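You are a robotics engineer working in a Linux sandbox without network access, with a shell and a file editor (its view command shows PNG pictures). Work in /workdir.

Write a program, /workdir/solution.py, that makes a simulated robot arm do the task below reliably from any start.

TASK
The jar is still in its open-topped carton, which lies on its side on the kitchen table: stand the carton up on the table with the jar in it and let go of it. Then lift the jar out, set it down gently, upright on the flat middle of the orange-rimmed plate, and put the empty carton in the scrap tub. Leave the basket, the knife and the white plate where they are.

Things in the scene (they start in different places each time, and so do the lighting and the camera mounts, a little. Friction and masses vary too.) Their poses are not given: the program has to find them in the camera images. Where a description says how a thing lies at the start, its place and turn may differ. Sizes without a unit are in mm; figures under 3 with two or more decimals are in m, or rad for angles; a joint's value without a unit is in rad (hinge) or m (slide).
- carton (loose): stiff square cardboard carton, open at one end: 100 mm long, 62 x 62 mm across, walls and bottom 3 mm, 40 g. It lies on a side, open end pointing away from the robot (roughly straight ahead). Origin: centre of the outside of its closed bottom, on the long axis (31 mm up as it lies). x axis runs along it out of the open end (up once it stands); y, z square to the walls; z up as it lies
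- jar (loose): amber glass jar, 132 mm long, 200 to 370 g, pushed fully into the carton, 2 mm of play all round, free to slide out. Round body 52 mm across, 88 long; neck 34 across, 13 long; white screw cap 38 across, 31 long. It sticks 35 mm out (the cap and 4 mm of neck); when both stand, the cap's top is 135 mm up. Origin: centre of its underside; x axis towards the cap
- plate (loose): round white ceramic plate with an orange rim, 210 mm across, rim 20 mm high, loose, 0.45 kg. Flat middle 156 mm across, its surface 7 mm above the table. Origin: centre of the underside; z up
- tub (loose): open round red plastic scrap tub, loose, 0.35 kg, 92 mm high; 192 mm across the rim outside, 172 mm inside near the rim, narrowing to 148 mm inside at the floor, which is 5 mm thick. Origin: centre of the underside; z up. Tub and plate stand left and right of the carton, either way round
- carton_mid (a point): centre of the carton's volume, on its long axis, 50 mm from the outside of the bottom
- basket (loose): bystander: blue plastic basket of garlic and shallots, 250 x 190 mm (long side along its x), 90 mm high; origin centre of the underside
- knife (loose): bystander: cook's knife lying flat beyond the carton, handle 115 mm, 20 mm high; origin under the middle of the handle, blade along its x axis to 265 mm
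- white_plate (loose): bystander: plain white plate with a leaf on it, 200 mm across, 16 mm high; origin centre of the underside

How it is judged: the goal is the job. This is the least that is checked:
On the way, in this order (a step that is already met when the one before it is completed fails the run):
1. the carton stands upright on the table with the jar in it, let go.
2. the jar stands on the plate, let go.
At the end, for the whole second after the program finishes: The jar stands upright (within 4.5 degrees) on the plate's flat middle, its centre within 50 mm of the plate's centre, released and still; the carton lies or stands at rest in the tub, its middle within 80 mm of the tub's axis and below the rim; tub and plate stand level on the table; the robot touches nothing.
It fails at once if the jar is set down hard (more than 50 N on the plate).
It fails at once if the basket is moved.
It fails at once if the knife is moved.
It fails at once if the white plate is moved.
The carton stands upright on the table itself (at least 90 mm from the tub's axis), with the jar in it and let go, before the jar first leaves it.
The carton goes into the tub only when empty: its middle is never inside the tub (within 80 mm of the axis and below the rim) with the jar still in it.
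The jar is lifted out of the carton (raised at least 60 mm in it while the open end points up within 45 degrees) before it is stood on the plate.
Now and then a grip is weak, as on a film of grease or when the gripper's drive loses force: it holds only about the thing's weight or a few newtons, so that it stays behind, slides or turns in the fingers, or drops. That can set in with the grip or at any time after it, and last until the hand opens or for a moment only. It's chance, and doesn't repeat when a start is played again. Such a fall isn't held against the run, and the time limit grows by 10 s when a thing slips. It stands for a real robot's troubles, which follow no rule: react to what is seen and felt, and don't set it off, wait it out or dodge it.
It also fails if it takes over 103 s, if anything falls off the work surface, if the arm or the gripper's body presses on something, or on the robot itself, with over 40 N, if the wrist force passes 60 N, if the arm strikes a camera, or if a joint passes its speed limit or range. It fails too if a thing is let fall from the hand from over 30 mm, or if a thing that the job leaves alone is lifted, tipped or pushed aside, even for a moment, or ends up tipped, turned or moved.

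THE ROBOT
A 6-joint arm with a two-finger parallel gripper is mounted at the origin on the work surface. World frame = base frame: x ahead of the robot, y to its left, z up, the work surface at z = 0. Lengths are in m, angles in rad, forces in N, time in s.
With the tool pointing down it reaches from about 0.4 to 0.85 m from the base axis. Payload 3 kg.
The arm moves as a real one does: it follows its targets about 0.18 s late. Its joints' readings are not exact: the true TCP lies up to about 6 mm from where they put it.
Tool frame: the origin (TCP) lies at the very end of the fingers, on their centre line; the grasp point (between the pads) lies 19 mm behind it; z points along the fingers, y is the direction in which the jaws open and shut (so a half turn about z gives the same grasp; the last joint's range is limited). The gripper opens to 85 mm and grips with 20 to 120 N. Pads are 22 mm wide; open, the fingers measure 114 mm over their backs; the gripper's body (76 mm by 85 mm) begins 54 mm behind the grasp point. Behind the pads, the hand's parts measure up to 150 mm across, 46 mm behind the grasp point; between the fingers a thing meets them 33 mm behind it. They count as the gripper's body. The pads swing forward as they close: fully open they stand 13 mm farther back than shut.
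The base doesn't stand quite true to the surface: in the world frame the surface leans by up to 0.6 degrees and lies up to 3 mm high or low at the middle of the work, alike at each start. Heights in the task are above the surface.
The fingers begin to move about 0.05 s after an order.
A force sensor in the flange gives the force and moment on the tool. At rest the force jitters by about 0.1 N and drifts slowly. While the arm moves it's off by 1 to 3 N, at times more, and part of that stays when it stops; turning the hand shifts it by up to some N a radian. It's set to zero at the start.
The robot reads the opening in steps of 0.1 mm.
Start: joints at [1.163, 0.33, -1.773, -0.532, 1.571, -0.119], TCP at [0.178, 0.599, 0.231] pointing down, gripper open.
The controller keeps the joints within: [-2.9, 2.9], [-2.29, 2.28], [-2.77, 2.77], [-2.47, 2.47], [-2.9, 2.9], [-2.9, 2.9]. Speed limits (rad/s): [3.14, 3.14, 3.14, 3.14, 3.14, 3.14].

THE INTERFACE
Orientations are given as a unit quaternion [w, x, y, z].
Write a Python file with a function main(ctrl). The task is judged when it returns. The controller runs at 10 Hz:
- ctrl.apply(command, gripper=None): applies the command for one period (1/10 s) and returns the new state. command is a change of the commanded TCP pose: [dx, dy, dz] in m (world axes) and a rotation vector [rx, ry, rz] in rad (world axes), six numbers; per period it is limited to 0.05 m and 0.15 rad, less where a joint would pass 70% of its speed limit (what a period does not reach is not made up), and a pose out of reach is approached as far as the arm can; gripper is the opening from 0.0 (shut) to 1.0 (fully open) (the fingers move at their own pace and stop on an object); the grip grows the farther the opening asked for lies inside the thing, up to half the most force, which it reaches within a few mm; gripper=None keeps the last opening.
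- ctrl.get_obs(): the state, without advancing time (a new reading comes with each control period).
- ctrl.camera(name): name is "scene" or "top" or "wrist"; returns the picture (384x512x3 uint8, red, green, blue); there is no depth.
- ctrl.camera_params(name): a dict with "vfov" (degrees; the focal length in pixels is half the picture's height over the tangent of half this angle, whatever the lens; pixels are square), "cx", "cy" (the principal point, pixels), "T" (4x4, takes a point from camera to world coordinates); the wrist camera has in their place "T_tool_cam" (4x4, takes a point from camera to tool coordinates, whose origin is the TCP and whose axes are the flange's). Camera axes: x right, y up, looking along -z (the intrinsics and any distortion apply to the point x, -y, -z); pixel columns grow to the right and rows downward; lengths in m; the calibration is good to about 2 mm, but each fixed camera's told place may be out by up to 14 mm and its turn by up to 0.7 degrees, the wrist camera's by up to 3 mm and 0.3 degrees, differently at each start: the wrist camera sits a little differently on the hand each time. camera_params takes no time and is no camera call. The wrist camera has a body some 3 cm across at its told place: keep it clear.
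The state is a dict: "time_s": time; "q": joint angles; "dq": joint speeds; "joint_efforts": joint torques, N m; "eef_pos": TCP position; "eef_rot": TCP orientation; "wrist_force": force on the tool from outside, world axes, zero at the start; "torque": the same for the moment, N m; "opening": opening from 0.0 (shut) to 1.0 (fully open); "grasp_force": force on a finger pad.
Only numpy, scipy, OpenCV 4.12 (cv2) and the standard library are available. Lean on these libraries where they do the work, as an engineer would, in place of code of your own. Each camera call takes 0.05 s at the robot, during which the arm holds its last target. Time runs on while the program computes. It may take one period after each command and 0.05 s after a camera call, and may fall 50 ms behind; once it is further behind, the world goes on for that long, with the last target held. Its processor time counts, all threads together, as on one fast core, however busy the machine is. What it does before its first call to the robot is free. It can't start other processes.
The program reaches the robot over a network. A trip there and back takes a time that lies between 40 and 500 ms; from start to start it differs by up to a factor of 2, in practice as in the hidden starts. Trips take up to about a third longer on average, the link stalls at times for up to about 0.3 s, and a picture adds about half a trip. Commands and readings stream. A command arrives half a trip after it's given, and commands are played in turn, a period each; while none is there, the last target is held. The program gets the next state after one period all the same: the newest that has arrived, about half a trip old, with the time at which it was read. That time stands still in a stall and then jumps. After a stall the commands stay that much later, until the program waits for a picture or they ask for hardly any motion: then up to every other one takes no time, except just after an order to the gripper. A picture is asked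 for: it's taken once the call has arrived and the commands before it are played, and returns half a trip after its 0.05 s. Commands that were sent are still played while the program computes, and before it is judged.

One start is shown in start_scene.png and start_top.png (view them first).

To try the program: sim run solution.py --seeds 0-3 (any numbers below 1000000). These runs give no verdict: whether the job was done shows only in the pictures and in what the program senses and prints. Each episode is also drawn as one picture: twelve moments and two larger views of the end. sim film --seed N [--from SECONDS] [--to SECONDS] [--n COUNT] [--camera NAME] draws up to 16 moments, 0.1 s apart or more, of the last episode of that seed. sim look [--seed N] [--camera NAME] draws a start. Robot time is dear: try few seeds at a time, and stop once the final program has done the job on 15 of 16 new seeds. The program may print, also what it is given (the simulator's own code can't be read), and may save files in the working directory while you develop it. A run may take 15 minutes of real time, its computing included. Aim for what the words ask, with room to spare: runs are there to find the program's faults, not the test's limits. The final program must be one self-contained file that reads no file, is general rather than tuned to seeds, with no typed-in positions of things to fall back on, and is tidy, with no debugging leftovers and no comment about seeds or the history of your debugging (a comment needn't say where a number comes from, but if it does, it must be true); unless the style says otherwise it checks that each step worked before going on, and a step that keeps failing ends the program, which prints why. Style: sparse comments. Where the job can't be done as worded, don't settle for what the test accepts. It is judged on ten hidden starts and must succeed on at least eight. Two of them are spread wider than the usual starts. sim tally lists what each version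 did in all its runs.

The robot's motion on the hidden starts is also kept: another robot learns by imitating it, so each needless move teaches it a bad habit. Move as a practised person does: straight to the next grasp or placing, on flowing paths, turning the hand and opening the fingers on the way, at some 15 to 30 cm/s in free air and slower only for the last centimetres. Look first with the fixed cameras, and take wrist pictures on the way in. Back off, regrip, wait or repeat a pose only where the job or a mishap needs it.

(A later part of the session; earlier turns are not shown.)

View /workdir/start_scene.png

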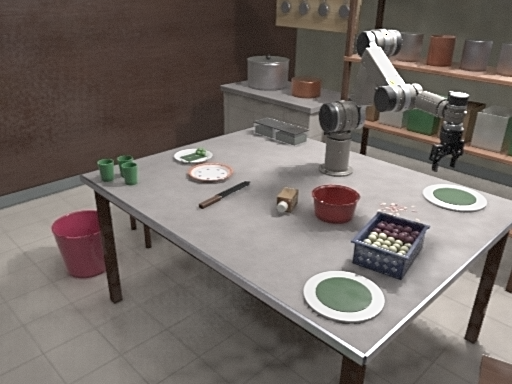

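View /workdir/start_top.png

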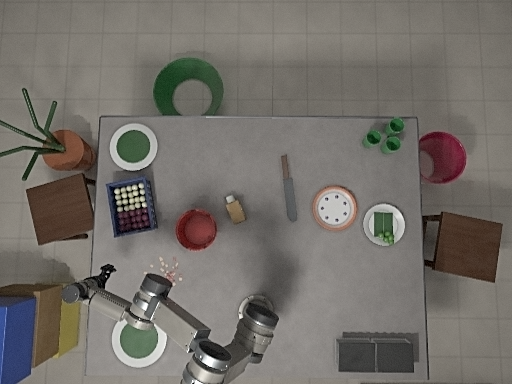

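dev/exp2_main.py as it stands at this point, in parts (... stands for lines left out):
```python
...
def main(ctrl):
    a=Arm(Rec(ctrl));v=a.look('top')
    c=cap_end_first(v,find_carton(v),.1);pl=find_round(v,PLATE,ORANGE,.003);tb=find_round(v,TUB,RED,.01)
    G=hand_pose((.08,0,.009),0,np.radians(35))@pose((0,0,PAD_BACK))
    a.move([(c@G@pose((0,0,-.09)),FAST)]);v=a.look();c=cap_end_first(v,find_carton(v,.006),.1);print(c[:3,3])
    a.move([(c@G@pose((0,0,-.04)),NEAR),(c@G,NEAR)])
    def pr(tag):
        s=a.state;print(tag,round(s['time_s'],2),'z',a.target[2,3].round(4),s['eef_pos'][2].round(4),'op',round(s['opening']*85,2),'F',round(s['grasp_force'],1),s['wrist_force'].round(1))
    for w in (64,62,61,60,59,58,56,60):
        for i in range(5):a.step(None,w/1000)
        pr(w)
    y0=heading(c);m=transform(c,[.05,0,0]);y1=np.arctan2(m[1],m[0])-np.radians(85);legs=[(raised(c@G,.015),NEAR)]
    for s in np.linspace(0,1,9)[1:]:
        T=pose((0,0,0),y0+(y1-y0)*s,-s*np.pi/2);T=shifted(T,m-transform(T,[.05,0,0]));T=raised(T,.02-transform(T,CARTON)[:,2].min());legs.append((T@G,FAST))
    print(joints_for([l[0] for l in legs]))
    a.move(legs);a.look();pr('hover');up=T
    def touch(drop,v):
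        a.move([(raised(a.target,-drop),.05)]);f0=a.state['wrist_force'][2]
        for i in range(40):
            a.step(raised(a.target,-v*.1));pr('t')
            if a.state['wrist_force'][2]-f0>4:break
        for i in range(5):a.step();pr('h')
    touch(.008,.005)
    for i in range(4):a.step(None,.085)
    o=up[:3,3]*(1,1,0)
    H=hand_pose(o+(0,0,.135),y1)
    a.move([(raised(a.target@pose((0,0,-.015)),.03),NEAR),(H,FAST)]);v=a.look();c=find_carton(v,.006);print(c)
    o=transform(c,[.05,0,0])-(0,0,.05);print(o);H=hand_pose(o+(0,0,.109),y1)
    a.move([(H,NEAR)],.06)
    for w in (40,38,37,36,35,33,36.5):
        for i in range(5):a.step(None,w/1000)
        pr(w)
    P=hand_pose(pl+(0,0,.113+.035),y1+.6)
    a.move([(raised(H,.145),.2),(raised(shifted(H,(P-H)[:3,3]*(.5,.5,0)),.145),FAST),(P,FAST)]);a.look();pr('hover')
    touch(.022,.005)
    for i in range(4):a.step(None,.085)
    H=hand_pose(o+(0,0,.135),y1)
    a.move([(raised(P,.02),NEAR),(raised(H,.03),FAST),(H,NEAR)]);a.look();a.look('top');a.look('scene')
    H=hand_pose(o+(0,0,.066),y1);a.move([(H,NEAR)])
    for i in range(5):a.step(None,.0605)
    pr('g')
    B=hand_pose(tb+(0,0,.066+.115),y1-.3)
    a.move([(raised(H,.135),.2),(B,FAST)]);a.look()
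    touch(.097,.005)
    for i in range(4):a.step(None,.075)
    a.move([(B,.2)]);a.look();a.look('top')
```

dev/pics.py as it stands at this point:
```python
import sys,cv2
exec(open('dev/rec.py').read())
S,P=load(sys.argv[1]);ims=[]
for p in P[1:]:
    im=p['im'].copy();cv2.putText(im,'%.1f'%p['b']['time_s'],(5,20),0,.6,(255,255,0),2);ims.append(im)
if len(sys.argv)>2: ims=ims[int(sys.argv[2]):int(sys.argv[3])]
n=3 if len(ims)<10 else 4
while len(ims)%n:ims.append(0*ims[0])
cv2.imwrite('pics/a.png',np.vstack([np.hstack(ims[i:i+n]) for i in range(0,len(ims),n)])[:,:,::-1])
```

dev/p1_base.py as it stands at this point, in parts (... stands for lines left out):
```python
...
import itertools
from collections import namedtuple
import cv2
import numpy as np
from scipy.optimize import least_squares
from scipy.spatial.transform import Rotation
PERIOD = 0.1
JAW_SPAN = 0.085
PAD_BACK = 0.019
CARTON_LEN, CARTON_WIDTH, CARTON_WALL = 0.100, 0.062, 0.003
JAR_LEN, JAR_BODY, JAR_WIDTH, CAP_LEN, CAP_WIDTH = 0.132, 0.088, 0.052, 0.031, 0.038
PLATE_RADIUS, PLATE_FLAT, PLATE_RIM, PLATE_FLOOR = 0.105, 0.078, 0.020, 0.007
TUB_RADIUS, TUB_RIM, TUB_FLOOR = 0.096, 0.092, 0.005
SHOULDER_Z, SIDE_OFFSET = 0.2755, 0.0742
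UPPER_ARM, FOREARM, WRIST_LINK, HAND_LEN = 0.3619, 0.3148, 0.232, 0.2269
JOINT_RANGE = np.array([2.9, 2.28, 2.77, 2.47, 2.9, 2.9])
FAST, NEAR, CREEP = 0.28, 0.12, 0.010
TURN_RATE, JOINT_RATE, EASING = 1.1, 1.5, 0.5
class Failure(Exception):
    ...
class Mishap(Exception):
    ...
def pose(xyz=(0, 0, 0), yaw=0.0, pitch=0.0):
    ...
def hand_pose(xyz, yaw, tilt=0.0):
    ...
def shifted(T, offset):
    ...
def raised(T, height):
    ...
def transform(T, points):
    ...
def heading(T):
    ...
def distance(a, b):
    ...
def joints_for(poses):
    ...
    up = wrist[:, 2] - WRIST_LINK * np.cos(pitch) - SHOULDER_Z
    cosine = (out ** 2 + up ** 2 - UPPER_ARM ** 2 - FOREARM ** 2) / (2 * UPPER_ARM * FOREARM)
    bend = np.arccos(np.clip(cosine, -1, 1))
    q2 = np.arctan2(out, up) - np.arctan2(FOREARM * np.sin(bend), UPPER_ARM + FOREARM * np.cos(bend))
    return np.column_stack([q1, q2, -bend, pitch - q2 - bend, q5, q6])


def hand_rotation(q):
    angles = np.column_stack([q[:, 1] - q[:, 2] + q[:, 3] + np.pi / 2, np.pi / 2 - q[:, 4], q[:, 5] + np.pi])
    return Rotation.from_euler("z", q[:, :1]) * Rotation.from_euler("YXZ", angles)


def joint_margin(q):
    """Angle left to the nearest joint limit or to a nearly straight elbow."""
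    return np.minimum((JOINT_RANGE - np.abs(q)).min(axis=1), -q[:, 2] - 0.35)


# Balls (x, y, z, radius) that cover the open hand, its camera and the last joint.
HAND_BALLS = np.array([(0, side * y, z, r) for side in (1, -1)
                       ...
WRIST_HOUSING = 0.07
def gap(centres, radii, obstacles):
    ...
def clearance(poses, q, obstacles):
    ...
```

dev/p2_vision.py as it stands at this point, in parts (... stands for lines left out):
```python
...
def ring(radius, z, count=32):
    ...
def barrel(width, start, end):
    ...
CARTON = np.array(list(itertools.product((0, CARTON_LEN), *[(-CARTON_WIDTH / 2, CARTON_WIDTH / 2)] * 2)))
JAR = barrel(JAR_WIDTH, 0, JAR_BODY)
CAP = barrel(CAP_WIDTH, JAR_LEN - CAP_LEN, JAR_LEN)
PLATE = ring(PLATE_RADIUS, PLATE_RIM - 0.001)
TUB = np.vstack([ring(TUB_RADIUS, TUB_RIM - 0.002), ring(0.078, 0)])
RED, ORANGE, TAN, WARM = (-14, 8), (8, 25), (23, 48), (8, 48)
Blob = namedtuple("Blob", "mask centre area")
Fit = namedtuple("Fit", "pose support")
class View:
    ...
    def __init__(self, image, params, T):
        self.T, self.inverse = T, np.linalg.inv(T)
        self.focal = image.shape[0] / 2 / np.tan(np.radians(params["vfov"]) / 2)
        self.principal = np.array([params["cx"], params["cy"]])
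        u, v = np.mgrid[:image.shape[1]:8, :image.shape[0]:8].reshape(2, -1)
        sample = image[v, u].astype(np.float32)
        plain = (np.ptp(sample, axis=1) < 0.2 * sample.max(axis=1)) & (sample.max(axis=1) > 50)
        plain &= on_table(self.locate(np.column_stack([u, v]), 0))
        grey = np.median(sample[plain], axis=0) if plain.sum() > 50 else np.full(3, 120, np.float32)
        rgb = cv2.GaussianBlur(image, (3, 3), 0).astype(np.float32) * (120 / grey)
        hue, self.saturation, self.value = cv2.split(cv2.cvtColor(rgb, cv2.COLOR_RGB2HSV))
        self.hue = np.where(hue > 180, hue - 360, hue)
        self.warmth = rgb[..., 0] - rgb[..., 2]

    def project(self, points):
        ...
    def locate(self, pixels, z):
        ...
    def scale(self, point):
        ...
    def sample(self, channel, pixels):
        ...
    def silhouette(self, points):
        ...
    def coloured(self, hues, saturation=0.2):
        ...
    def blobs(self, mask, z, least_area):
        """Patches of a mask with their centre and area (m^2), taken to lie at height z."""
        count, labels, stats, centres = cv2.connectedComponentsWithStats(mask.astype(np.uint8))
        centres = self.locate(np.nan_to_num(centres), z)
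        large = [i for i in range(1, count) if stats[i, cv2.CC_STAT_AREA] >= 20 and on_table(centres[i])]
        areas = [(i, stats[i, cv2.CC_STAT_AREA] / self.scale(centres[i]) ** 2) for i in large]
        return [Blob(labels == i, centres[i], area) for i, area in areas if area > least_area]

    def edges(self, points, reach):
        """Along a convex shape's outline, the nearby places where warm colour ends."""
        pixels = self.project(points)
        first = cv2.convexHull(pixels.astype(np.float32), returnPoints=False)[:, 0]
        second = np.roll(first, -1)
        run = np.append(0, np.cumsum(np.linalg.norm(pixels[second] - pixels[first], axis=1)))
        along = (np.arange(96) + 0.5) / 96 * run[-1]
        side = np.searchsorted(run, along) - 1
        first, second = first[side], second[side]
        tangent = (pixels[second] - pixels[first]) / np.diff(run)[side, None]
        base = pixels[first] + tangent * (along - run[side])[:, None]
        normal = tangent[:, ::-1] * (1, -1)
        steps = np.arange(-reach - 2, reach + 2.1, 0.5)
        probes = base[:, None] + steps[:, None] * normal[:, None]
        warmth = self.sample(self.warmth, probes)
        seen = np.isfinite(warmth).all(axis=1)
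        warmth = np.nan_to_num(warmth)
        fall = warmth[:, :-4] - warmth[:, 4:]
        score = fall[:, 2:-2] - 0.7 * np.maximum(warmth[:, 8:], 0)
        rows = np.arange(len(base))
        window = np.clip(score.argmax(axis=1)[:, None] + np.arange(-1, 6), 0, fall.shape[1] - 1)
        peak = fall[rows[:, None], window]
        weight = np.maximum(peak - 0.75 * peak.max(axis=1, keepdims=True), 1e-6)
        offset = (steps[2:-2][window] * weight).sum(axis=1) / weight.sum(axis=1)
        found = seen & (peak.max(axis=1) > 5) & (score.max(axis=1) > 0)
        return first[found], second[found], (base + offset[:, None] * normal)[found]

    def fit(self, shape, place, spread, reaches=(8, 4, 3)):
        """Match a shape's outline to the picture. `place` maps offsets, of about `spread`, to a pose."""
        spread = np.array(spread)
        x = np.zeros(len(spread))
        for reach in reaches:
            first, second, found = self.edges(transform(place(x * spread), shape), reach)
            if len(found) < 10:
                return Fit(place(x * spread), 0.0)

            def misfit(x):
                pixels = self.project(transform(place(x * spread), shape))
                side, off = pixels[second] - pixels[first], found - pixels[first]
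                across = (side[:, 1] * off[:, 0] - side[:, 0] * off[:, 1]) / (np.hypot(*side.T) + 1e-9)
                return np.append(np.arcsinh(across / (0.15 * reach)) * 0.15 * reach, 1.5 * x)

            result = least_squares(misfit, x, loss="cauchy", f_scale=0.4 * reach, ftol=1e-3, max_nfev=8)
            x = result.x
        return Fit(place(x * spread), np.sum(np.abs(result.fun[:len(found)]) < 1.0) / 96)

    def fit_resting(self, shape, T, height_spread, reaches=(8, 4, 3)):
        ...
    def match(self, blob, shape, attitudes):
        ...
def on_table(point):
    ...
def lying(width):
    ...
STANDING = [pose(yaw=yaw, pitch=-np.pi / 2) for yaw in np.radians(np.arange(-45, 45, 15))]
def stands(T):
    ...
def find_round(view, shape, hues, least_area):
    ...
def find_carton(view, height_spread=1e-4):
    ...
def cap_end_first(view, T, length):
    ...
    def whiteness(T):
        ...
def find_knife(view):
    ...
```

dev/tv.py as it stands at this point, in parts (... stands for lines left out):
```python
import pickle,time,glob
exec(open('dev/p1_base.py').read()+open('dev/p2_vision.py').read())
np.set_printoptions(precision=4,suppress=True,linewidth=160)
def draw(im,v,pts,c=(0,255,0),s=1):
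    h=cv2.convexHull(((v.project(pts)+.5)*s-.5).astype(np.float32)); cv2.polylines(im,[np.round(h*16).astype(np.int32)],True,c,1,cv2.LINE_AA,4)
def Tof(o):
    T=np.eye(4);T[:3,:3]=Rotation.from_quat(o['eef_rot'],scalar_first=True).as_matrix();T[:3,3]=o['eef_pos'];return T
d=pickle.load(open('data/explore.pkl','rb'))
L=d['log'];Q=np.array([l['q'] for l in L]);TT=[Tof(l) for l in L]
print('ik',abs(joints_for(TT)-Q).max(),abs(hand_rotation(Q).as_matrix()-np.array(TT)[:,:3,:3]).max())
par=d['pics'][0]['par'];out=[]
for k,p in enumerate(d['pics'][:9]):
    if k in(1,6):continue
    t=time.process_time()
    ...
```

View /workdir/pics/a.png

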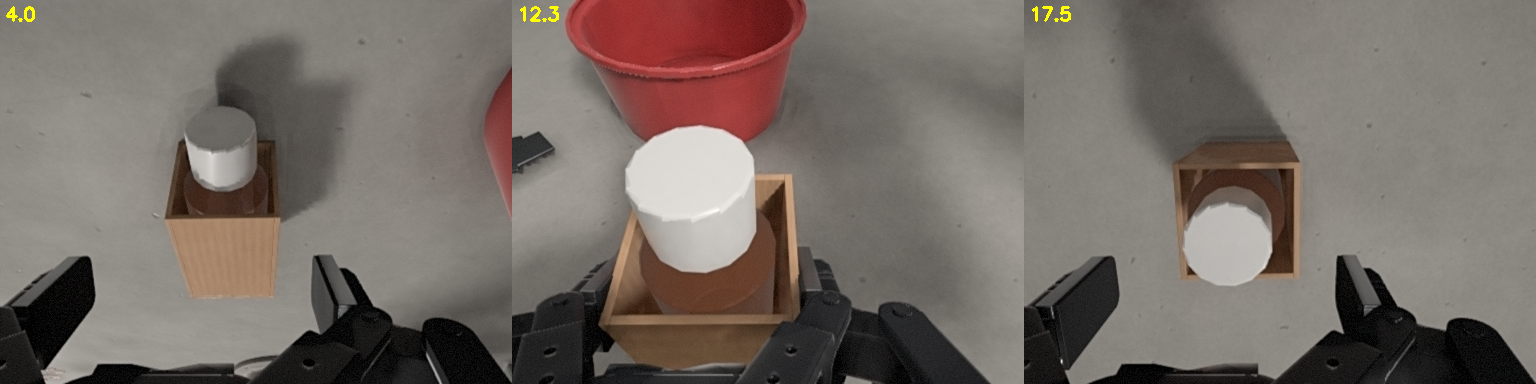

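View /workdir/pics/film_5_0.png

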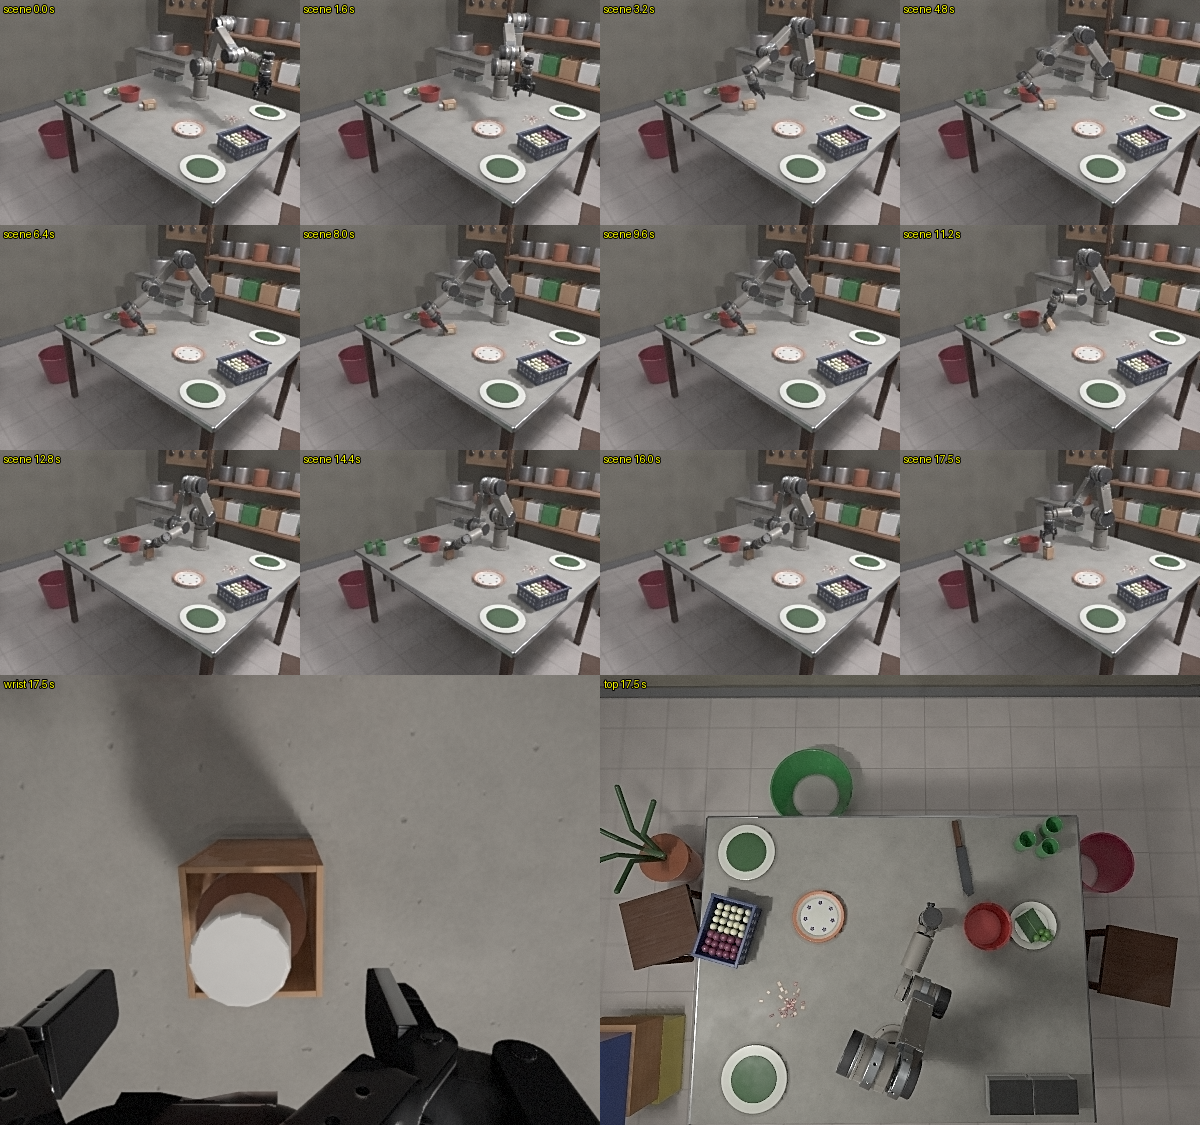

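```bash
cd /workdir; python3 - <<'E'
s=open('dev/exp2_main.py').read()
s=s.replace("(64,62,61,60,59,58,56,60)","(50,)").replace("for i in range(5):a.step(None,w/1000)\n        pr(w)\n    y0","for i in range(7):a.step(None,w/1000);pr(w)\n    y0")
s=s.replace("    touch(.008,.005)\n","""    touch(.008,.005)
    def ramp(ds):
        w0=a.state['opening']*85
        for d in ds:
            for i in range(3):a.step(None,(w0+d)/1000)
            pr(d)
    def push(n):
        for i in range(n):
            a.step(raised(a.target,-.0003));pr('push')
            if a.state['wrist_force'][2]>30:break
    ramp((-.3,0,.15,.3,.45))
""")
s=s.replace("c=find_carton(v,.006);print(c)","f=v.fit_resting(CARTON,raised(up,-.017),.006,(16,8,4,3));print(f);c=f.pose")
s=s.replace("(40,38,37,36,35,33,36.5)","(30,30)")
s=s.replace("a.look();pr('hover')\n    touch(.022,.005)","a.look();pr('hover')\n    a.move([(raised(a.target,-.02),.05)]);ramp((-.3,0,.1,.2,.3));touch(.002,.005);push(10)")
s=s.replace("a.step(None,.0605)","a.step(None,.05)").replace("touch(.097,.005)","touch(.094,.005)")
open('dev/exp2_main.py','w').write(s)
E
cat dev/p1_base.py dev/p2_vision.py dev/p3_arm.py dev/exp2_main.py > dev/exp2.py; sim run dev/exp2.py --seeds 0;python3 dev/pics.py data/run_41672.pkl
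```

View /workdir/pics/a.png

```text
seed 0: ran (43.61 s)
  peaks (forces smoothed over 0.04 s; joint_speed as a share of its limit): {'wrist_N': 33.37, 'joint_speed': 0.47}
  printed:
    log data/run_41672.pkl
    [ 0.4418 -0.1121  0.034 ]
    50 5.44 z 0.0275 0.0288 op 85.03 F 0.0 [ 2.9 -6.8 -2.7]
    50 5.54 z 0.0275 0.0275 op 84.44 F 0.0 [ 3.4 -6.8 -3.1]
    50 5.62 z 0.0275 0.0275 op 73.99 F 0.0 [ 3.2 -6.4 -2.9]
    50 5.73 z 0.0275 0.0282 op 60.96 F 64.5 [ 3.9 -7.5 -1.7]
    50 5.84 z 0.0275 0.0281 op 60.96 F 66.0 [ 7.5 -8.9  2.1]
    50 5.94 z 0.0275 0.0281 op 60.96 F 65.8 [ 7.5 -8.7  1. ]
    50 6.03 z 0.0275 0.0281 op 60.96 F 65.8 [ 8.4 -7.2  1.2]
    [[-0.4033  0.6484 -1.6213 -0.0882  1.5594 -0.0163]
     [-0.4355  0.5254 -1.8672 -0.4099  1.6183  0.1082]
     [-0.4472  0.4593 -2.0887 -0.7671  1.63    0.2705]
     [-0.4311  0.4662 -2.2654 -1.1412  1.5805  0.4629]
     [-0.3825  0.5428 -2.3795 -1.4875  1.4611  0.6744]
     [-0.3037  0.6476 -2.4267 -1.7316  1.2758  0.8969]
     [-0.2088  0.7238 -2.4197 -1.8018  1.0472  1.1344]
     [-0.1198  0.7283 -2.3753 -1.6426  0.8136  1.4116]
     [-0.055   0.6432 -2.2732 -1.1768  0.621   1.7773]]
    hover 9.01 z 0.0891 0.0889 op 60.84 F 65.8 [-1.4 -9.7  1.4]
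    t 9.81 z 0.0806 0.0837 op 60.84 F 65.9 [-1.3 -9.7  1.2]
    t 9.9 z 0.0801 0.0826 op 60.84 F 65.9 [-1.5 -9.1  1.2]
    t 10.0 z 0.0796 0.082 op 60.84 F 65.9 [-1.1 -9.4  1.4]
    t 10.1 z 0.0791 0.0815 op 60.84 F 65.9 [-1.1 -9.4  1.6]
    t 10.21 z 0.0786 0.0809 op 60.84 F 65.9 [-1.3 -9.1  1.3]
    t 10.3 z 0.0781 0.0805 op 60.84 F 65.9 [-1.  -9.6  1.7]
    t 10.41 z 0.0776 0.0799 op 60.84 F 65.9 [-1.4 -9.2  1.5]
    t 10.5 z 0.0771 0.0795 op 60.84 F 65.9 [-1.  -9.1  1.7]
    t 10.59 z 0.0766 0.079 op 60.84 F 65.9 [-0.9 -9.1  1.6]
    t 10.71 z 0.0761 0.0784 op 60.84 F 65.9 [-1.  -9.4  1.5]
    t 10.81 z 0.0756 0.0779 op 60.84 F 65.9 [-1.3 -9.5  1.7]
    t 10.91 z 0.0751 0.0774 op 60.84 F 65.9 [-0.7 -9.3  1.5]
    t 11.0 z 0.0746 0.077 op 60.84 F 65.9 [-0.8 -9.2  1. ]
    t 11.1 z 0.0741 0.0765 op 60.84 F 65.9 [-1.1 -9.7  1.2]
    t 11.21 z 0.0736 0.0761 op 60.84 F 66.2 [-4.5 -8.4  6.4]
    h 11.31 z 0.0736 0.076 op 60.84 F 66.7 [-7.2 -6.8 13.1]
    h 11.39 z 0.0736 0.076 op 60.84 F 67.0 [-7.1 -6.2 16.6]
    h 11.49 z 0.0736 0.076 op 60.84 F 67.2 [-8.5 -6.4 18.4]
    h 11.59 z 0.0736 0.076 op 60.84 F 67.1 [-8.3 -7.3 20.1]
    h 11.7 z 0.0736 0.076 op 60.84 F 67.1 [-8.1 -7.  19.3]
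    -0.3 12.0 z 0.0736 0.076 op 60.84 F 67.1 [-8.2 -6.9 20.4]
    0 12.31 z 0.0736 0.076 op 61.07 F 55.8 [-6.7 -7.7 19. ]
    0.15 12.6 z 0.0736 0.076 op 61.19 F 46.3 [-5.7 -8.2 17.5]
    0.3 12.9 z 0.0736 0.076 op 61.31 F 36.7 [-5.5 -8.3 16.1]
    0.45 13.21 z 0.0736 0.076 op 61.42 F 27.2 [-5.  -8.9 14.5]
    Fit(pose=array([[-0.    ,  0.9859,  0.1676,  0.4879],
           [-0.    , -0.1676,  0.9859, -0.1332],
           [ 1.    ,  0.    ,  0.    ,  0.0057],
           [ 0.    ,  0.    ,  0.    ,  1.    ]]), support=np.float64(0.875))
    [ 0.4879 -0.1332  0.0057]
    30 16.89 z 0.1147 0.116 op 36.06 F 59.4 [ -1.4 -11.1   4.6]
    30 17.39 z 0.1147 0.1159 op 36.06 F 60.6 [  0.  -11.3  15.7]
    hover 20.67 z 0.148 0.148 op 36.06 F 60.3 [  2.  -10.6  -4.1]
    -0.3 21.95 z 0.128 0.1289 op 36.06 F 60.3 [  1.8 -10.3  -3. ]
    0 22.15 z 0.128 0.1287 op 36.06 F 60.3 [  1.6 -10.1  -3.2]
    0.1 22.57 z 0.128 0.1286 op 36.29 F 49.2 [  1.7 -10.   -3. ]
    0.2 22.87 z 0.128 0.1286 op 36.29 F 47.4 [  2.3 -10.   -3. ]
    0.3 23.15 z 0.128 0.1286 op 36.41 F 44.1 [  2.  -10.1  -3.2]
    t 23.87 z 0.1255 0.1276 op 36.53 F 41.1 [  1.6 -10.2  -3.1]
    t 23.98 z 0.125 0.1267 op 36.53 F 41.1 [  1.8 -10.5  -3.5]
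    t 24.06 z 0.1245 0.1265 op 36.53 F 41.1 [  1.8 -10.3  -3.6]
    t 24.06 z 0.124 0.1265 op 36.53 F 41.1 [  1.8 -10.3  -3.6]
    t 24.06 z 0.1235 0.1265 op 36.53 F 41.1 [  1.8 -10.3  -3.6]
    t 24.38 z 0.123 0.1253 op 36.53 F 41.1 [  1.9 -10.4  -3.3]
    t 24.48 z 0.1225 0.1251 op 36.53 F 41.1 [  1.7 -10.6  -3.1]
    t 24.5 z 0.122 0.125 op 36.53 F 41.1 [  1.8 -10.8  -3.2]
    t 24.68 z 0.1215 0.1243 op 36.53 F 41.1 [  2.  -10.3  -2.9]
    t 24.77 z 0.121 0.1239 op 36.53 F 41.1 [  1.3 -10.3  -3. ]
    t 24.86 z 0.1205 0.1234 op 36.53 F 41.1 [  2.1 -10.2  -3.1]
    t 24.96 z 0.12 0.123 op 36.53 F 41.1 [  1.4 -10.2  -3.2]
    t 25.06 z 0.1195 0.1225 op 36.53 F 41.1 [  1.9 -10.5  -3.1]
    t 25.17 z 0.119 0.1219 op 36.53 F 41.1 [  1.8 -10.4  -3.4]
    t 25.27 z 0.1185 0.1215 op 36.53 F 41.2 [  1.3 -11.   -0.9]
    t 25.37 z 0.118 0.1214 op 36.53 F 41.4 [  0.2 -11.    4. ]
    h 25.48 z 0.118 0.1214 op 36.53 F 41.7 [ -0.4 -11.3   9.4]
    h 25.57 z 0.118 0.1213 op 36.53 F 41.9 [ -1.2 -12.1  12.8]
    h 25.67 z 0.118 0.1213 op 36.53 F 42.1 [ -2.1 -12.2  17.3]
    h 25.75 z 0.118 0.1213 op 36.53 F 42.3 [ -2.8 -12.4  20.5]
    h 25.78 z 0.118 0.1213 op 36.53 F 42.4 [ -2.6 -12.1  21. ]
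    push 25.97 z 0.1177 0.1212 op 36.53 F 42.5 [ -3.3 -12.6  22.9]
    push 26.07 z 0.1174 0.1212 op 36.53 F 42.5 [ -3.  -12.7  22.8]
    push 26.16 z 0.1171 0.1212 op 36.53 F 42.5 [ -3.4 -12.9  23.3]
    push 26.25 z 0.1168 0.1212 op 36.53 F 42.7 [ -3.9 -12.9  25.4]
    push 26.36 z 0.1165 0.1212 op 36.53 F 42.8 [ -4.1 -13.3  27.2]
    push 26.46 z 0.1162 0.1212 op 36.53 F 43.0 [ -4.7 -13.1  29.8]
    push 26.57 z 0.1159 0.1212 op 36.53 F 43.2 [ -5.  -13.6  32.3]
    g 32.46 z 0.0717 0.0728 op 60.6 F 64.4 [ -2.4 -10.6   3.8]
    t 37.43 z 0.0865 0.0896 op 60.6 F 64.8 [ -2.9 -11.1   0.1]
    t 37.53 z 0.086 0.0884 op 60.6 F 64.8 [ -3.1 -11.1  -0.1]
    t 37.63 z 0.0855 0.0878 op 60.6 F 64.8 [ -3.  -11.2   0. ]
    t 37.74 z 0.085 0.0872 op 60.6 F 64.8 [ -3.4 -11.1   0.4]
    t 37.84 z 0.0845 0.0867 op 60.6 F 64.8 [ -3.2 -10.9   0.4]
    t 37.93 z 0.084 0.0862 op 60.6 F 64.8 [ -3.5 -11.    0.3]
    t 38.04 z 0.0835 0.0857 op 60.6 F 64.8 [ -3.4 -10.6   0.3]
    t 38.14 z 0.083 0.0852 op 60.6 F 64.8 [ -3.5 -10.8   0. ]
    t 38.23 z 0.0825 0.0847 op 60.6 F 64.8 [ -3.1 -11.3   0.3]
    t 38.33 z 0.082 0.0842 op 60.6 F 64.8 [ -2.6 -10.9  -0.1]
    t 38.44 z 0.0815 0.0837 op 60.6 F 64.8 [ -2.7 -11.1   0.3]
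    t 38.53 z 0.081 0.0832 op 60.6 F 64.8 [ -3.  -10.8   0.4]
    t 38.63 z 0.0805 0.0827 op 60.6 F 64.8 [ -3.4 -10.6  -0.1]
    t 38.73 z 0.08 0.0822 op 60.6 F 64.8 [ -3.1 -10.5   0.1]
    t 38.83 z 0.0795 0.0817 op 60.6 F 64.8 [ -3.2 -10.8   0.2]
    t 38.93 z 0.079 0.0812 op 60.6 F 64.8 [ -3.  -10.7  -0.2]
    t 39.03 z 0.0785 0.0807 op 60.6 F 64.8 [ -3.  -10.9  -0.2]
    t 39.14 z 0.078 0.0802 op 60.6 F 64.8 [ -3.2 -10.3   0.2]
    t 39.23 z 0.0775 0.0797 op 60.6 F 64.8 [ -3.6 -10.2  -0.1]
    t 39.34 z 0.077 0.0792 op 60.6 F 64.8 [ -3.2 -10.5   0.2]
    t 39.44 z 0.0765 0.0787 op 60.6 F 64.8 [ -3.2 -10.7   0.2]
    t 39.53 z 0.076 0.0782 op 60.6 F 64.8 [ -3.3 -10.7  -0. ]
    t 39.64 z 0.0755 0.0777 op 60.6 F 65.1 [-4.3 -9.2  3.7]
    t 39.73 z 0.075 0.0776 op 60.6 F 65.6 [-5.9 -8.6  8.7]
    h 39.84 z 0.075 0.0776 op 60.6 F 66.3 [-7.9 -6.7 14.2]
    h 39.94 z 0.075 0.0775 op 60.6 F 66.8 [-9.3 -5.2 19.2]
    h 40.03 z 0.075 0.0775 op 60.6 F 67.2 [-10.5  -4.3  21.8]
    h 40.14 z 0.075 0.0775 op 60.6 F 67.5 [-11.6  -3.8  24.2]
    h 40.22 z 0.075 0.0774 op 60.6 F 67.4 [-11.4  -3.8  24. ]
seed 0 drawn, picture: /workdir/pics/film_6_0.png
1 run
```

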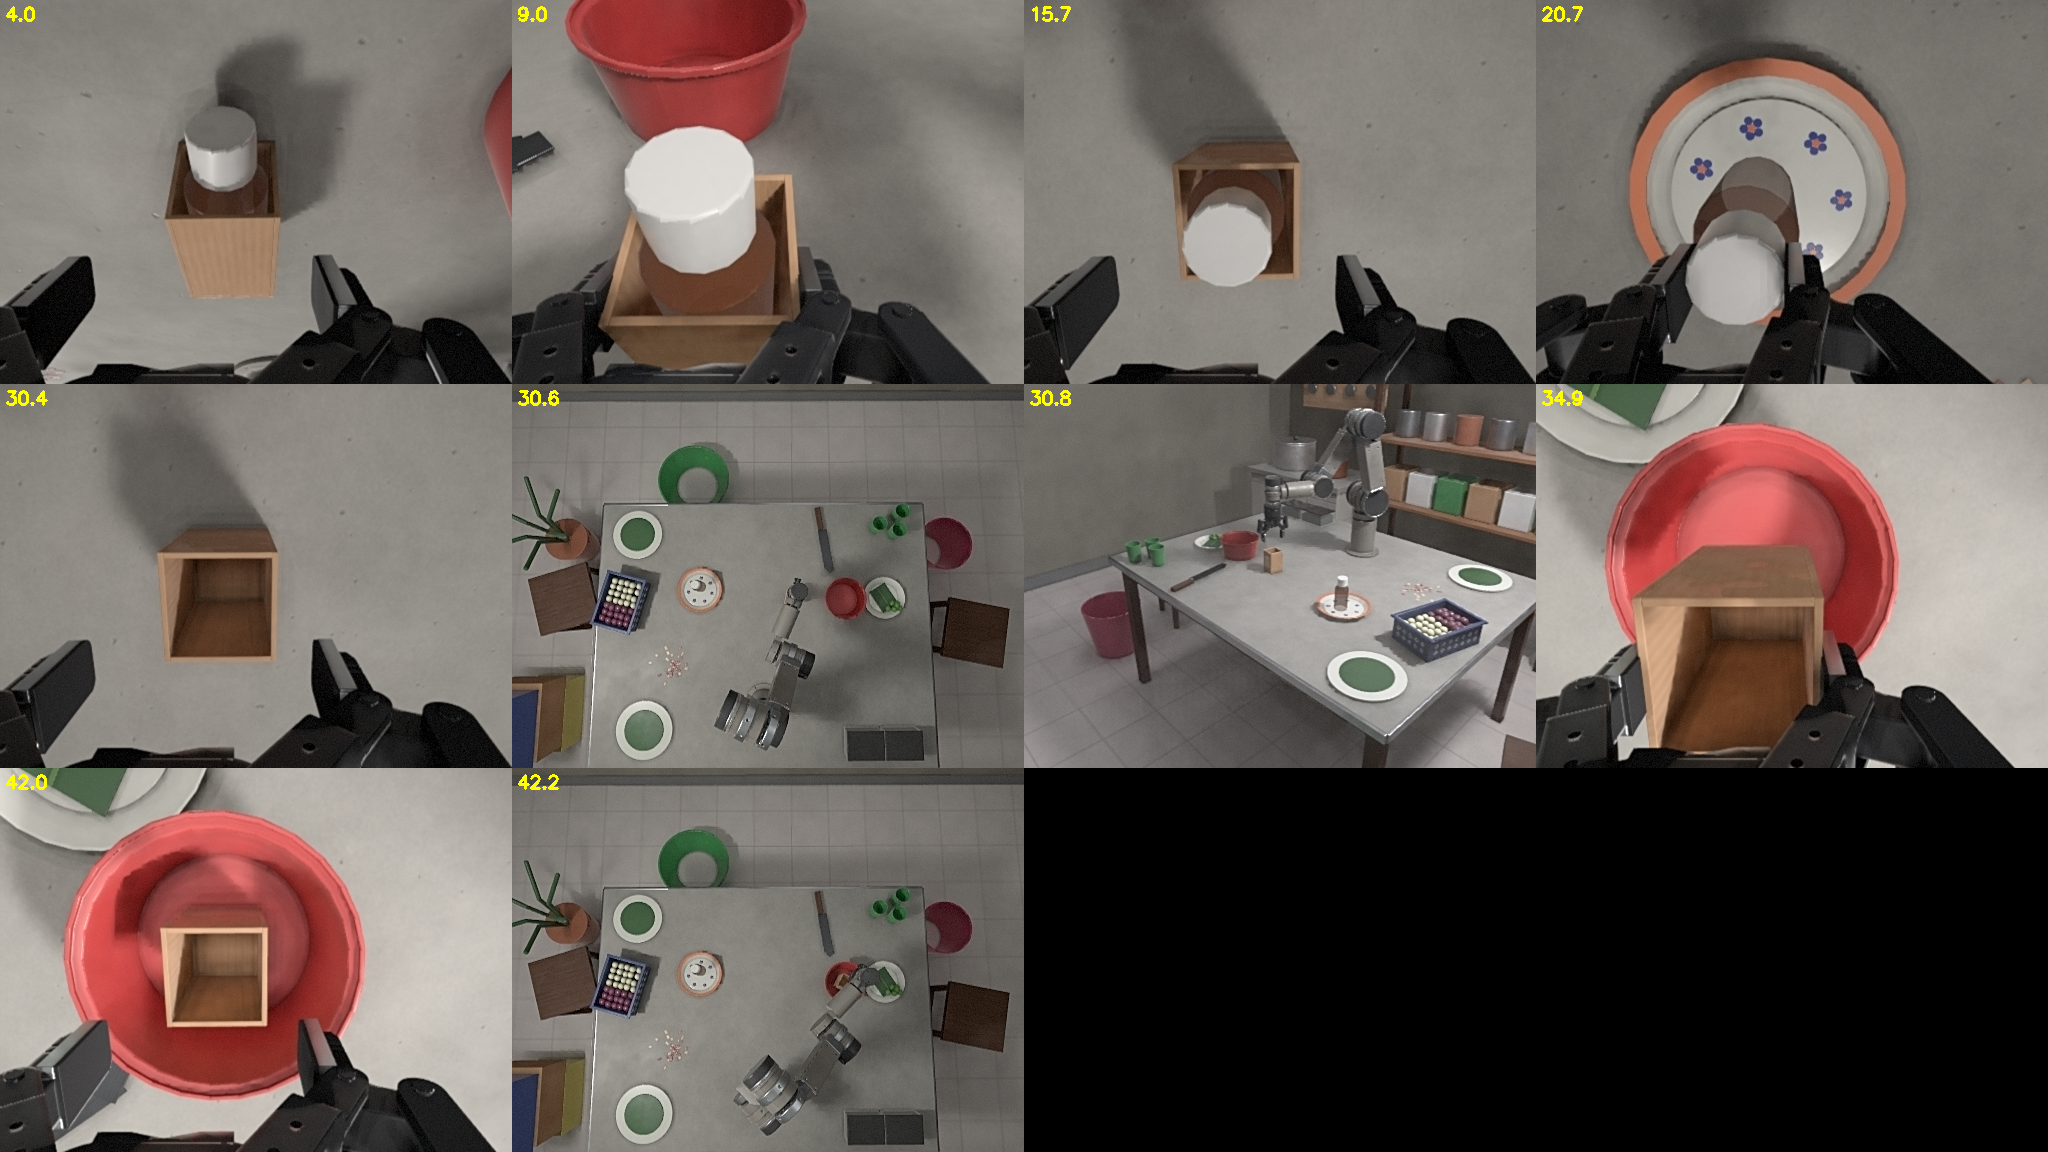

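```bash
cd /workdir; cp data/run_41672.pkl data/exp2.pkl; cat > dev/tv3.py <<'E'
exec(open('dev/tv.py').read().split("d=pickle")[0]);exec(open('dev/rec.py').read())
S,P=load('data/exp2.pkl')
def V(k):
    p=P[k];return View(p['im'],p['par'],p['par']['T'] if 'T' in p['par'] else Tof(p['b'])@p['par']['T_tool_cam']),Tof(p['b']),cv2.resize(p['im'],None,fx=2,fy=2)
out=[]
v,H,im=V(2)
G=hand_pose((.08,0,.009),0,np.radians(35))@pose((0,0,PAD_BACK));C=H@np.linalg.inv(G)
for dp,dx in((0,0),(.1,0),(-.1,0.005),(.2,0),(-.3,0)):
    f=v.fit(CARTON,lambda d:C@pose((.08+d[0]+dx,d[3],.009+d[1]),0,d[2]+dp)@pose((-.08,0,-.009)),(.006,.006,.2,.002),(16,8,4,3));D=np.linalg.inv(C)@f.pose;print(D[:3,3],np.degrees(np.arcsin(D[2,0])),f.support,transform(f.pose,CARTON)[:,2].min(),H[2,3])
draw(im,v,transform(f.pose,CARTON),s=2);draw(im,v,transform(C,CARTON),(255,0,0),s=2);out.append(im[100:,100:800])
v,H,im=V(4)
J=pose(H[:3,3]-(0,0,.1072),0,-np.pi/2)
for dz in (0,.005,-.005,.015):
    f=v.fit(JAR,lambda d:shifted(J,d+(0,0,dz)),(.004,.004,.01),(12,6,3));print(f.pose[:3,3]-J[:3,3],f.support)
draw(im,v,transform(f.pose,JAR),s=2);draw(im,v,transform(f.pose,CAP),s=2);draw(im,v,transform(J,JAR),(255,0,0),s=2)
f=v.fit_resting(PLATE,pose((.53,.30,0)),.006,(24,8,4,3));print(f.pose[:3,3],f.support);draw(im,v,transform(f.pose,PLATE),s=2)
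out.append(im[100:,100:800])
v,H,im=V(8)
f=v.fit_resting(TUB,pose((.47,-.37,0)),.006,(24,8,4,3));print(f.pose[:3,3],f.support);draw(im,v,transform(f.pose,TUB),s=2)
out.append(im[50:-50,100:800])
v,H,im=V(6);a=P[6]['im'][170:240,150:320];w=cv2.applyColorMap(np.clip(v.warmth*5,0,255).astype(np.uint8),cv2.COLORMAP_JET)[170:240,150:320,::-1]
out.append(cv2.resize(np.vstack([a,w]),(700,668),interpolation=cv2.INTER_NEAREST))
print(v.warmth[197:209,181:193].round(),v.hue[197:209,181:193].round(),v.value[197:209,181:193].round())
cv2.imwrite('pics/a.png',np.vstack([np.hstack(out[:2]),np.hstack(out[2:])])[:,:,::-1])
E
python3 dev/tv3.py
```

View /workdir/pics/a.png

```text
[-0.0034 -0.0008 -0.0003] 0.78789876319186 0.4895833333333333 0.01601991543409038 0.08889218124183648
[-0.0034 -0.0008 -0.0002] 0.7242209364443059 0.4895833333333333 0.016003190385203425 0.08889218124183648
[-0.0034 -0.0008 -0.0003] 0.7989985093921425 0.4895833333333333 0.015937322112037248 0.08889218124183648
[-0.0035 -0.0008 -0.0001] 0.6961567434042801 0.4895833333333333 0.01597981374193058 0.08889218124183648
[ 0.0005 -0.0007 -0.0146] 12.898867343224978 0.4166666666666667 0.013299428546978416 0.08889218124183648
[ 0.0016  0.0009 -0.0073] 0.5625
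[ 0.0016  0.0009 -0.0074] 0.5625
[ 0.0016  0.0009 -0.0071] 0.5625
[ 0.0016  0.0009 -0.0075] 0.5520833333333334
[0.5267 0.315  0.009 ] 0.7708333333333334
[ 0.4826 -0.3793  0.0054] 0.7291666666666666
[[-8. -6. -6. -4. -2.  2.  5.  6.  5.  1.  0. -1.]
 [-8. -8. -8. -6. -5. -0.  5.  8.  9.  7.  6.  2.]
 [-9. -8. -8. -7. -5. -2.  3.  9. 12. 10.  9.  5.]
 [-8. -8. -8. -7. -5. -1.  4. 10. 12. 11. 10.  7.]
 [-7. -8. -8. -6. -5.  1.  6. 11. 12. 12. 10.  9.]
 [-7. -6. -6. -5. -2.  4.  8. 13. 14. 12. 10.  9.]
 [-4. -5. -4. -2.  2.  7. 11. 13. 14. 12. 10.  9.]
 [-0. -0.  2.  3.  6. 11. 13. 14. 14. 11.  9.  7.]
 [ 2.  4.  6.  8. 10. 11. 12. 13. 12. 10.  8.  5.]
 [-1.  3.  5.  7.  9. 11. 11. 10.  9.  8.  5.  3.]
 [-1.  0.  1.  3.  4.  6.  7.  6.  5.  4.  1. -0.]
 [-2. -2. -2. -1.  1.  1.  1.  2.  1.  0. -2. -3.]] [[-139. -144. -145. -139. -153.   -3.   13.   13.    2.  -29.  -51. -138.]
 [-141. -141. -141. -138. -138.  -64.   16.   22.   26.   23.   26.   33.]
 [-138. -141. -141. -143. -130. -106.   -1.   21.   25.   21.   27.   32.]
 [-141. -141. -141. -143. -130.  -83.   12.   22.   23.   24.   25.   30.]
 [-144. -141. -141. -138. -130.  -44.   11.   21.   23.   22.   23.   28.]
 [-143. -138. -138. -130. -114.    1.   14.   20.   20.   21.   22.   28.]
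 [-142. -142. -133. -113.  -14.   18.   15.   21.   20.   19.   22.   27.]
 [-145.  -80.   -7.    5.   22.   20.   21.   20.   23.   21.   25.   30.]
 [  26.   26.   24.   26.   25.   24.   23.   21.   26.   22.   27.   33.]
 [-142.   37.   31.   24.   30.   29.   23.   22.   30.   26.   32.   36.]
 [-151.  112.   40.   29.   20.   20.   26.   30.   35.   43.   63.  133.]
 [-161.  175.  179.  164.   36.   -9.   40.   40.   84.   91.  165. -169.]] [[185. 186. 180. 168. 144. 115.  94.  90. 112. 140. 157. 166.]
 [192. 194. 195. 194. 181. 148. 110.  81.  80. 100. 123. 147.]
 [193. 192. 193. 195. 191. 169. 133.  95.  80.  87.  98. 118.]
 [192. 192. 193. 195. 193. 172. 136. 101.  85.  91.  94. 100.]
 [193. 193. 194. 196. 191. 165. 131.  99.  85.  93.  98.  93.]
 [194. 195. 196. 196. 181. 150. 118.  93.  87.  96. 101.  94.]
 [184. 191. 192. 183. 161. 130. 104.  88.  90. 100. 102.  98.]
 [151. 152. 153. 146. 127. 107.  92.  88.  94. 101.  99. 102.]
 [133. 115. 109. 105.  95.  87.  86.  91.  96. 100. 100. 114.]
 [154. 134. 123. 115. 101.  93.  95. 101. 102. 104. 115. 138.]
 [178. 173. 169. 159. 143. 132. 130. 130. 129. 133. 147. 165.]
 [181. 182. 184. 181. 176. 171. 168. 166. 165. 168. 174. 177.]]
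```

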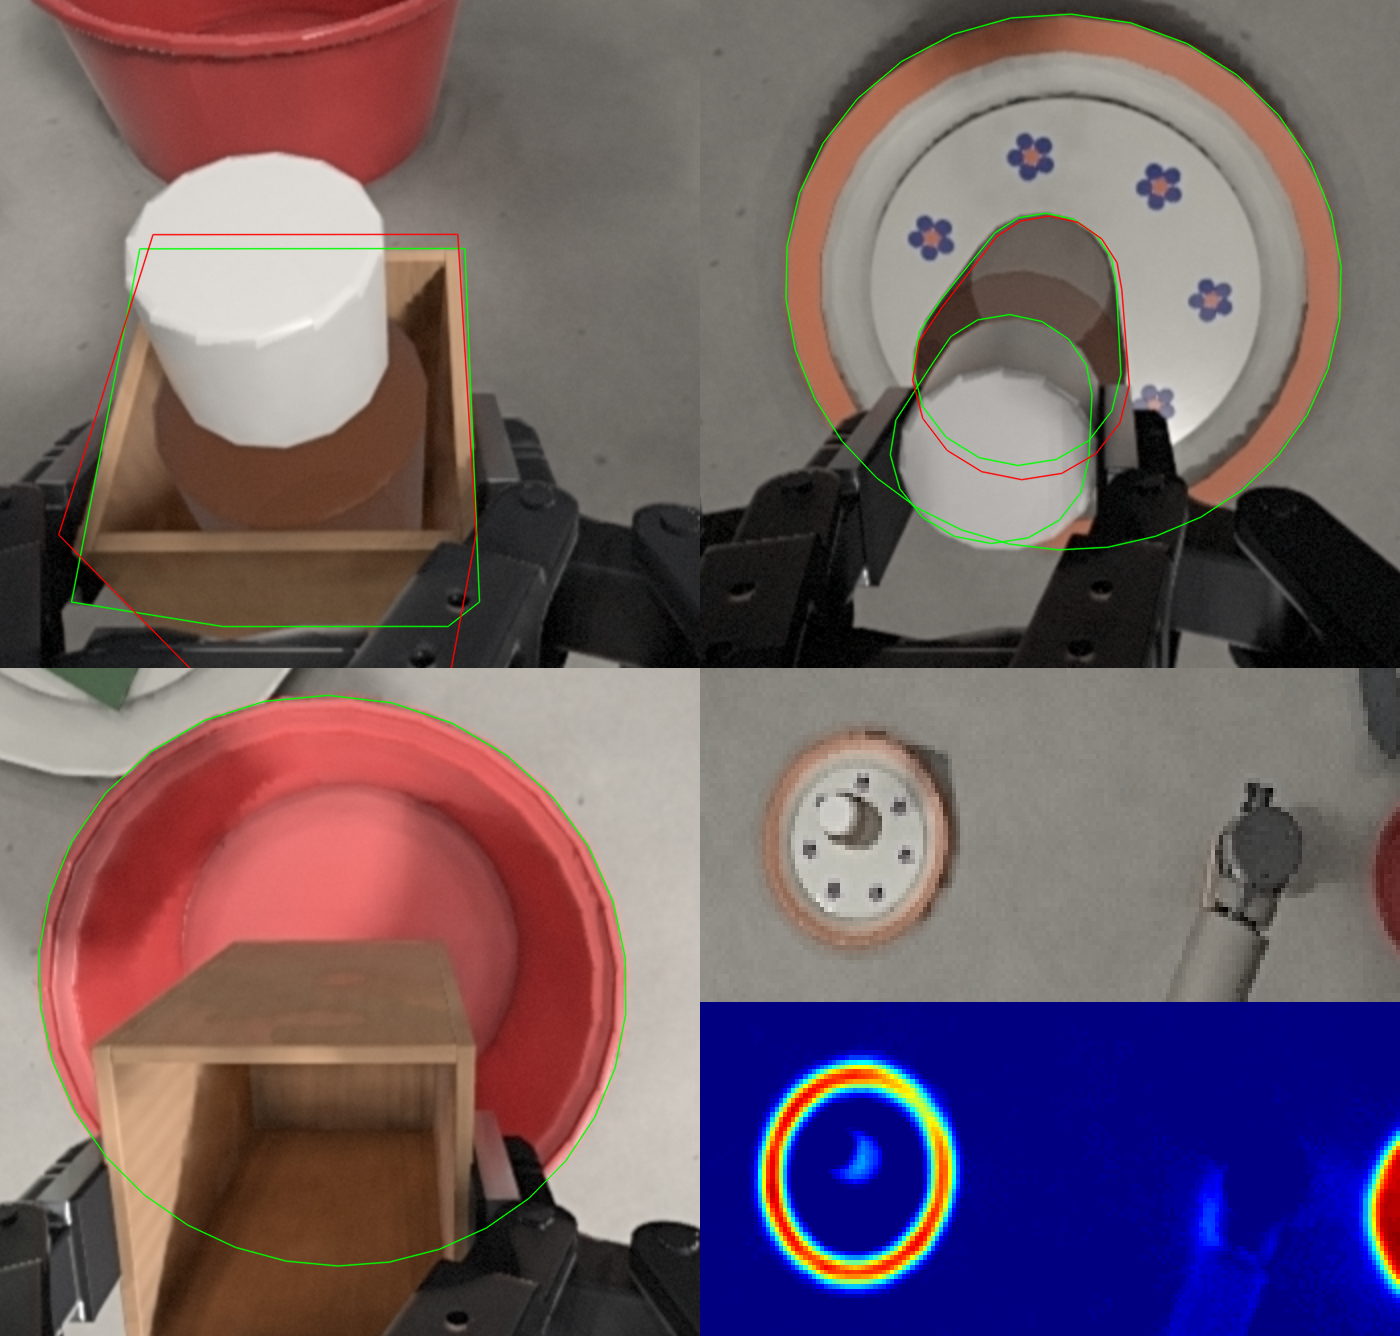

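```bash
cd /workdir; python3 - <<'E'
s=open('dev/p1_base.py').read()
a=s.index("def hand_rotation");b=s.index("def joint_margin")
s=s[:a]+'''def poses_for(q):
    """Forward kinematics."""
    q = np.atleast_2d(q)
    pitches = np.cumsum(q[:, 1:4] * (1, -1, 1), axis=1)
    links = np.array([UPPER_ARM, FOREARM, WRIST_LINK])
    wrist = np.column_stack([np.sin(pitches) @ links, np.full(len(q), SIDE_OFFSET),
                             np.cos(pitches) @ links + SHOULDER_Z])
    base = Rotation.from_euler("z", q[:, :1])
    angles = np.column_stack([pitches[:, 2] + np.pi / 2, np.pi / 2 - q[:, 4], q[:, 5] + np.pi])
    poses = np.tile(np.eye(4), (len(q), 1, 1))
    poses[:, :3, :3] = (base * Rotation.from_euler("YXZ", angles)).as_matrix()
    poses[:, :3, 3] = base.apply(wrist) + HAND_LEN * poses[:, :3, 2]
    return poses


'''+s[b:]
open('dev/p1_base.py','w').write(s)
s=open('dev/p2_vision.py').read()
s=s.replace('''    def edges(self, points, reach):
        """Along a convex shape's outline, the nearby places where warm colour ends."""''','''    def edges(self, points, reach, white):
        """Along a convex shape's outline, the nearby places where its warm (or white) colour ends."""''')
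s=s.replace('''        warmth = self.sample(self.warmth, probes)
        seen = np.isfinite(warmth).all(axis=1)
        warmth = np.nan_to_num(warmth)
        fall = warmth[:, :-4] - warmth[:, 4:]
        score = fall[:, 2:-2] - 0.7 * np.maximum(warmth[:, 8:], 0)
''','''        level = self.sample(self.whiteness if white else self.warmth, probes)
        seen = np.isfinite(level).all(axis=1)
        level = np.nan_to_num(level)
        fall = level[:, :-4] - level[:, 4:]
        score = fall[:, 2:-2] - (0 if white else 0.7) * np.maximum(level[:, 8:], 0)
''')
s=s.replace("        self.warmth = rgb[..., 0] - rgb[..., 2]\n","        self.warmth = rgb[..., 0] - rgb[..., 2]\n        self.whiteness = 0.4 * rgb[..., 2]\n")
s=s.replace("self.edges(transform(place(x * spread), shape), reach)","self.edges(transform(place(x * spread), shape), reach, shape is CAP)")
open('dev/p2_vision.py','w').write(s)
E
cat > dev/tv4.py <<'E'
exec(open('dev/tv.py').read().split("d=pickle")[0]);exec(open('dev/rec.py').read())
d=pickle.load(open('data/explore.pkl','rb'))
for lag in (0,.05,.07,.09,.11):
    r=[]
    for k in (2,3,4,5):
        p=d['pics'][k];v=View(p['im'],p['par'],poses_for(p['b']['q']-lag*p['b']['dq'])[0]@p['par']['T_tool_cam'])
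        r.append(find_round(v,PLATE,ORANGE,.003) if k<4 else find_carton(v,.006)[:3,3])
    print(lag,r[0]-r[1],r[2]-r[3])
S,P=load('data/exp2.pkl')
for p in P:
    if p['n']=='wrist':print((poses_for(p['b']['q']-.07*p['b']['dq'])[0]-Tof(p['b']))[:3,3])
def V(k):
    p=P[k];return View(p['im'],p['par'],poses_for(p['b']['q']-.07*p['b']['dq'])[0]@p['par']['T_tool_cam']),Tof(p['b']),cv2.resize(p['im'],None,fx=2,fy=2)
v,H,im=V(4)
J=pose(H[:3,3]-(0,0,.1072),0,-np.pi/2)
for dz in (0,.005,-.005,.015,.022):
    f=v.fit(CAP,lambda d:shifted(J,d+(0,0,dz)),(.003,.002,.015),(20,10,5,3));print(f.pose[:3,3]-J[:3,3],f.support)
draw(im,v,transform(f.pose,CAP),s=2);draw(im,v,transform(J,CAP),(255,0,0),s=2);a=im
v,H,im=V(3)
J=pose((.4879,-.1332,.0087),0,-np.pi/2)
f=v.fit(CAP,lambda d:shifted(J,d),(.003,.003,.015),(10,5,3));print(f.pose[:3,3]-J[:3,3],f.support)
draw(im,v,transform(f.pose,CAP),s=2);draw(im,v,transform(J,CAP),(255,0,0),s=2)
cv2.imwrite('pics/a.png',np.hstack([a[250:,200:700],im[250:,200:700]])[:,:,::-1])
E
python3 dev/tv4.py
```

View /workdir/pics/a.png

```text
0 [ 0.004  -0.0036 -0.    ] [-0.0007 -0.0056 -0.0007]
0.05 [ 0.0042 -0.0027  0.    ] [-0.0005 -0.0039 -0.0005]
0.07 [ 0.0003 -0.0011 -0.    ] [-0.0005 -0.0033 -0.0004]
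0.09 [ 0.0004  0.0002 -0.    ] [-0.0004 -0.0025 -0.0004]
0.11 [ 0.0002 -0.0022 -0.    ] [-0.0003 -0.0019 -0.0002]
[-0.0009  0.0014  0.0008]
[-0.001  -0.0009 -0.0002]
[ 0.0005  0.0007 -0.0002]
[-0.0002 -0.0016  0.    ]
[0.     0.0001 0.0003]
[-0.0002  0.0009  0.    ]
[-0.0003  0.0003 -0.0013]
[-0.0003 -0.0009 -0.006 ] 0.9583333333333334
[-0.0002 -0.0009 -0.0059] 0.9583333333333334
[-0.0002 -0.0009 -0.006 ] 0.9583333333333334
[-0.0013  0.0017  0.0189] 0.4583333333333333
[-0.0005  0.0001  0.0245] 0.3854166666666667
[ 0.0023 -0.0003 -0.0055] 1.0
```

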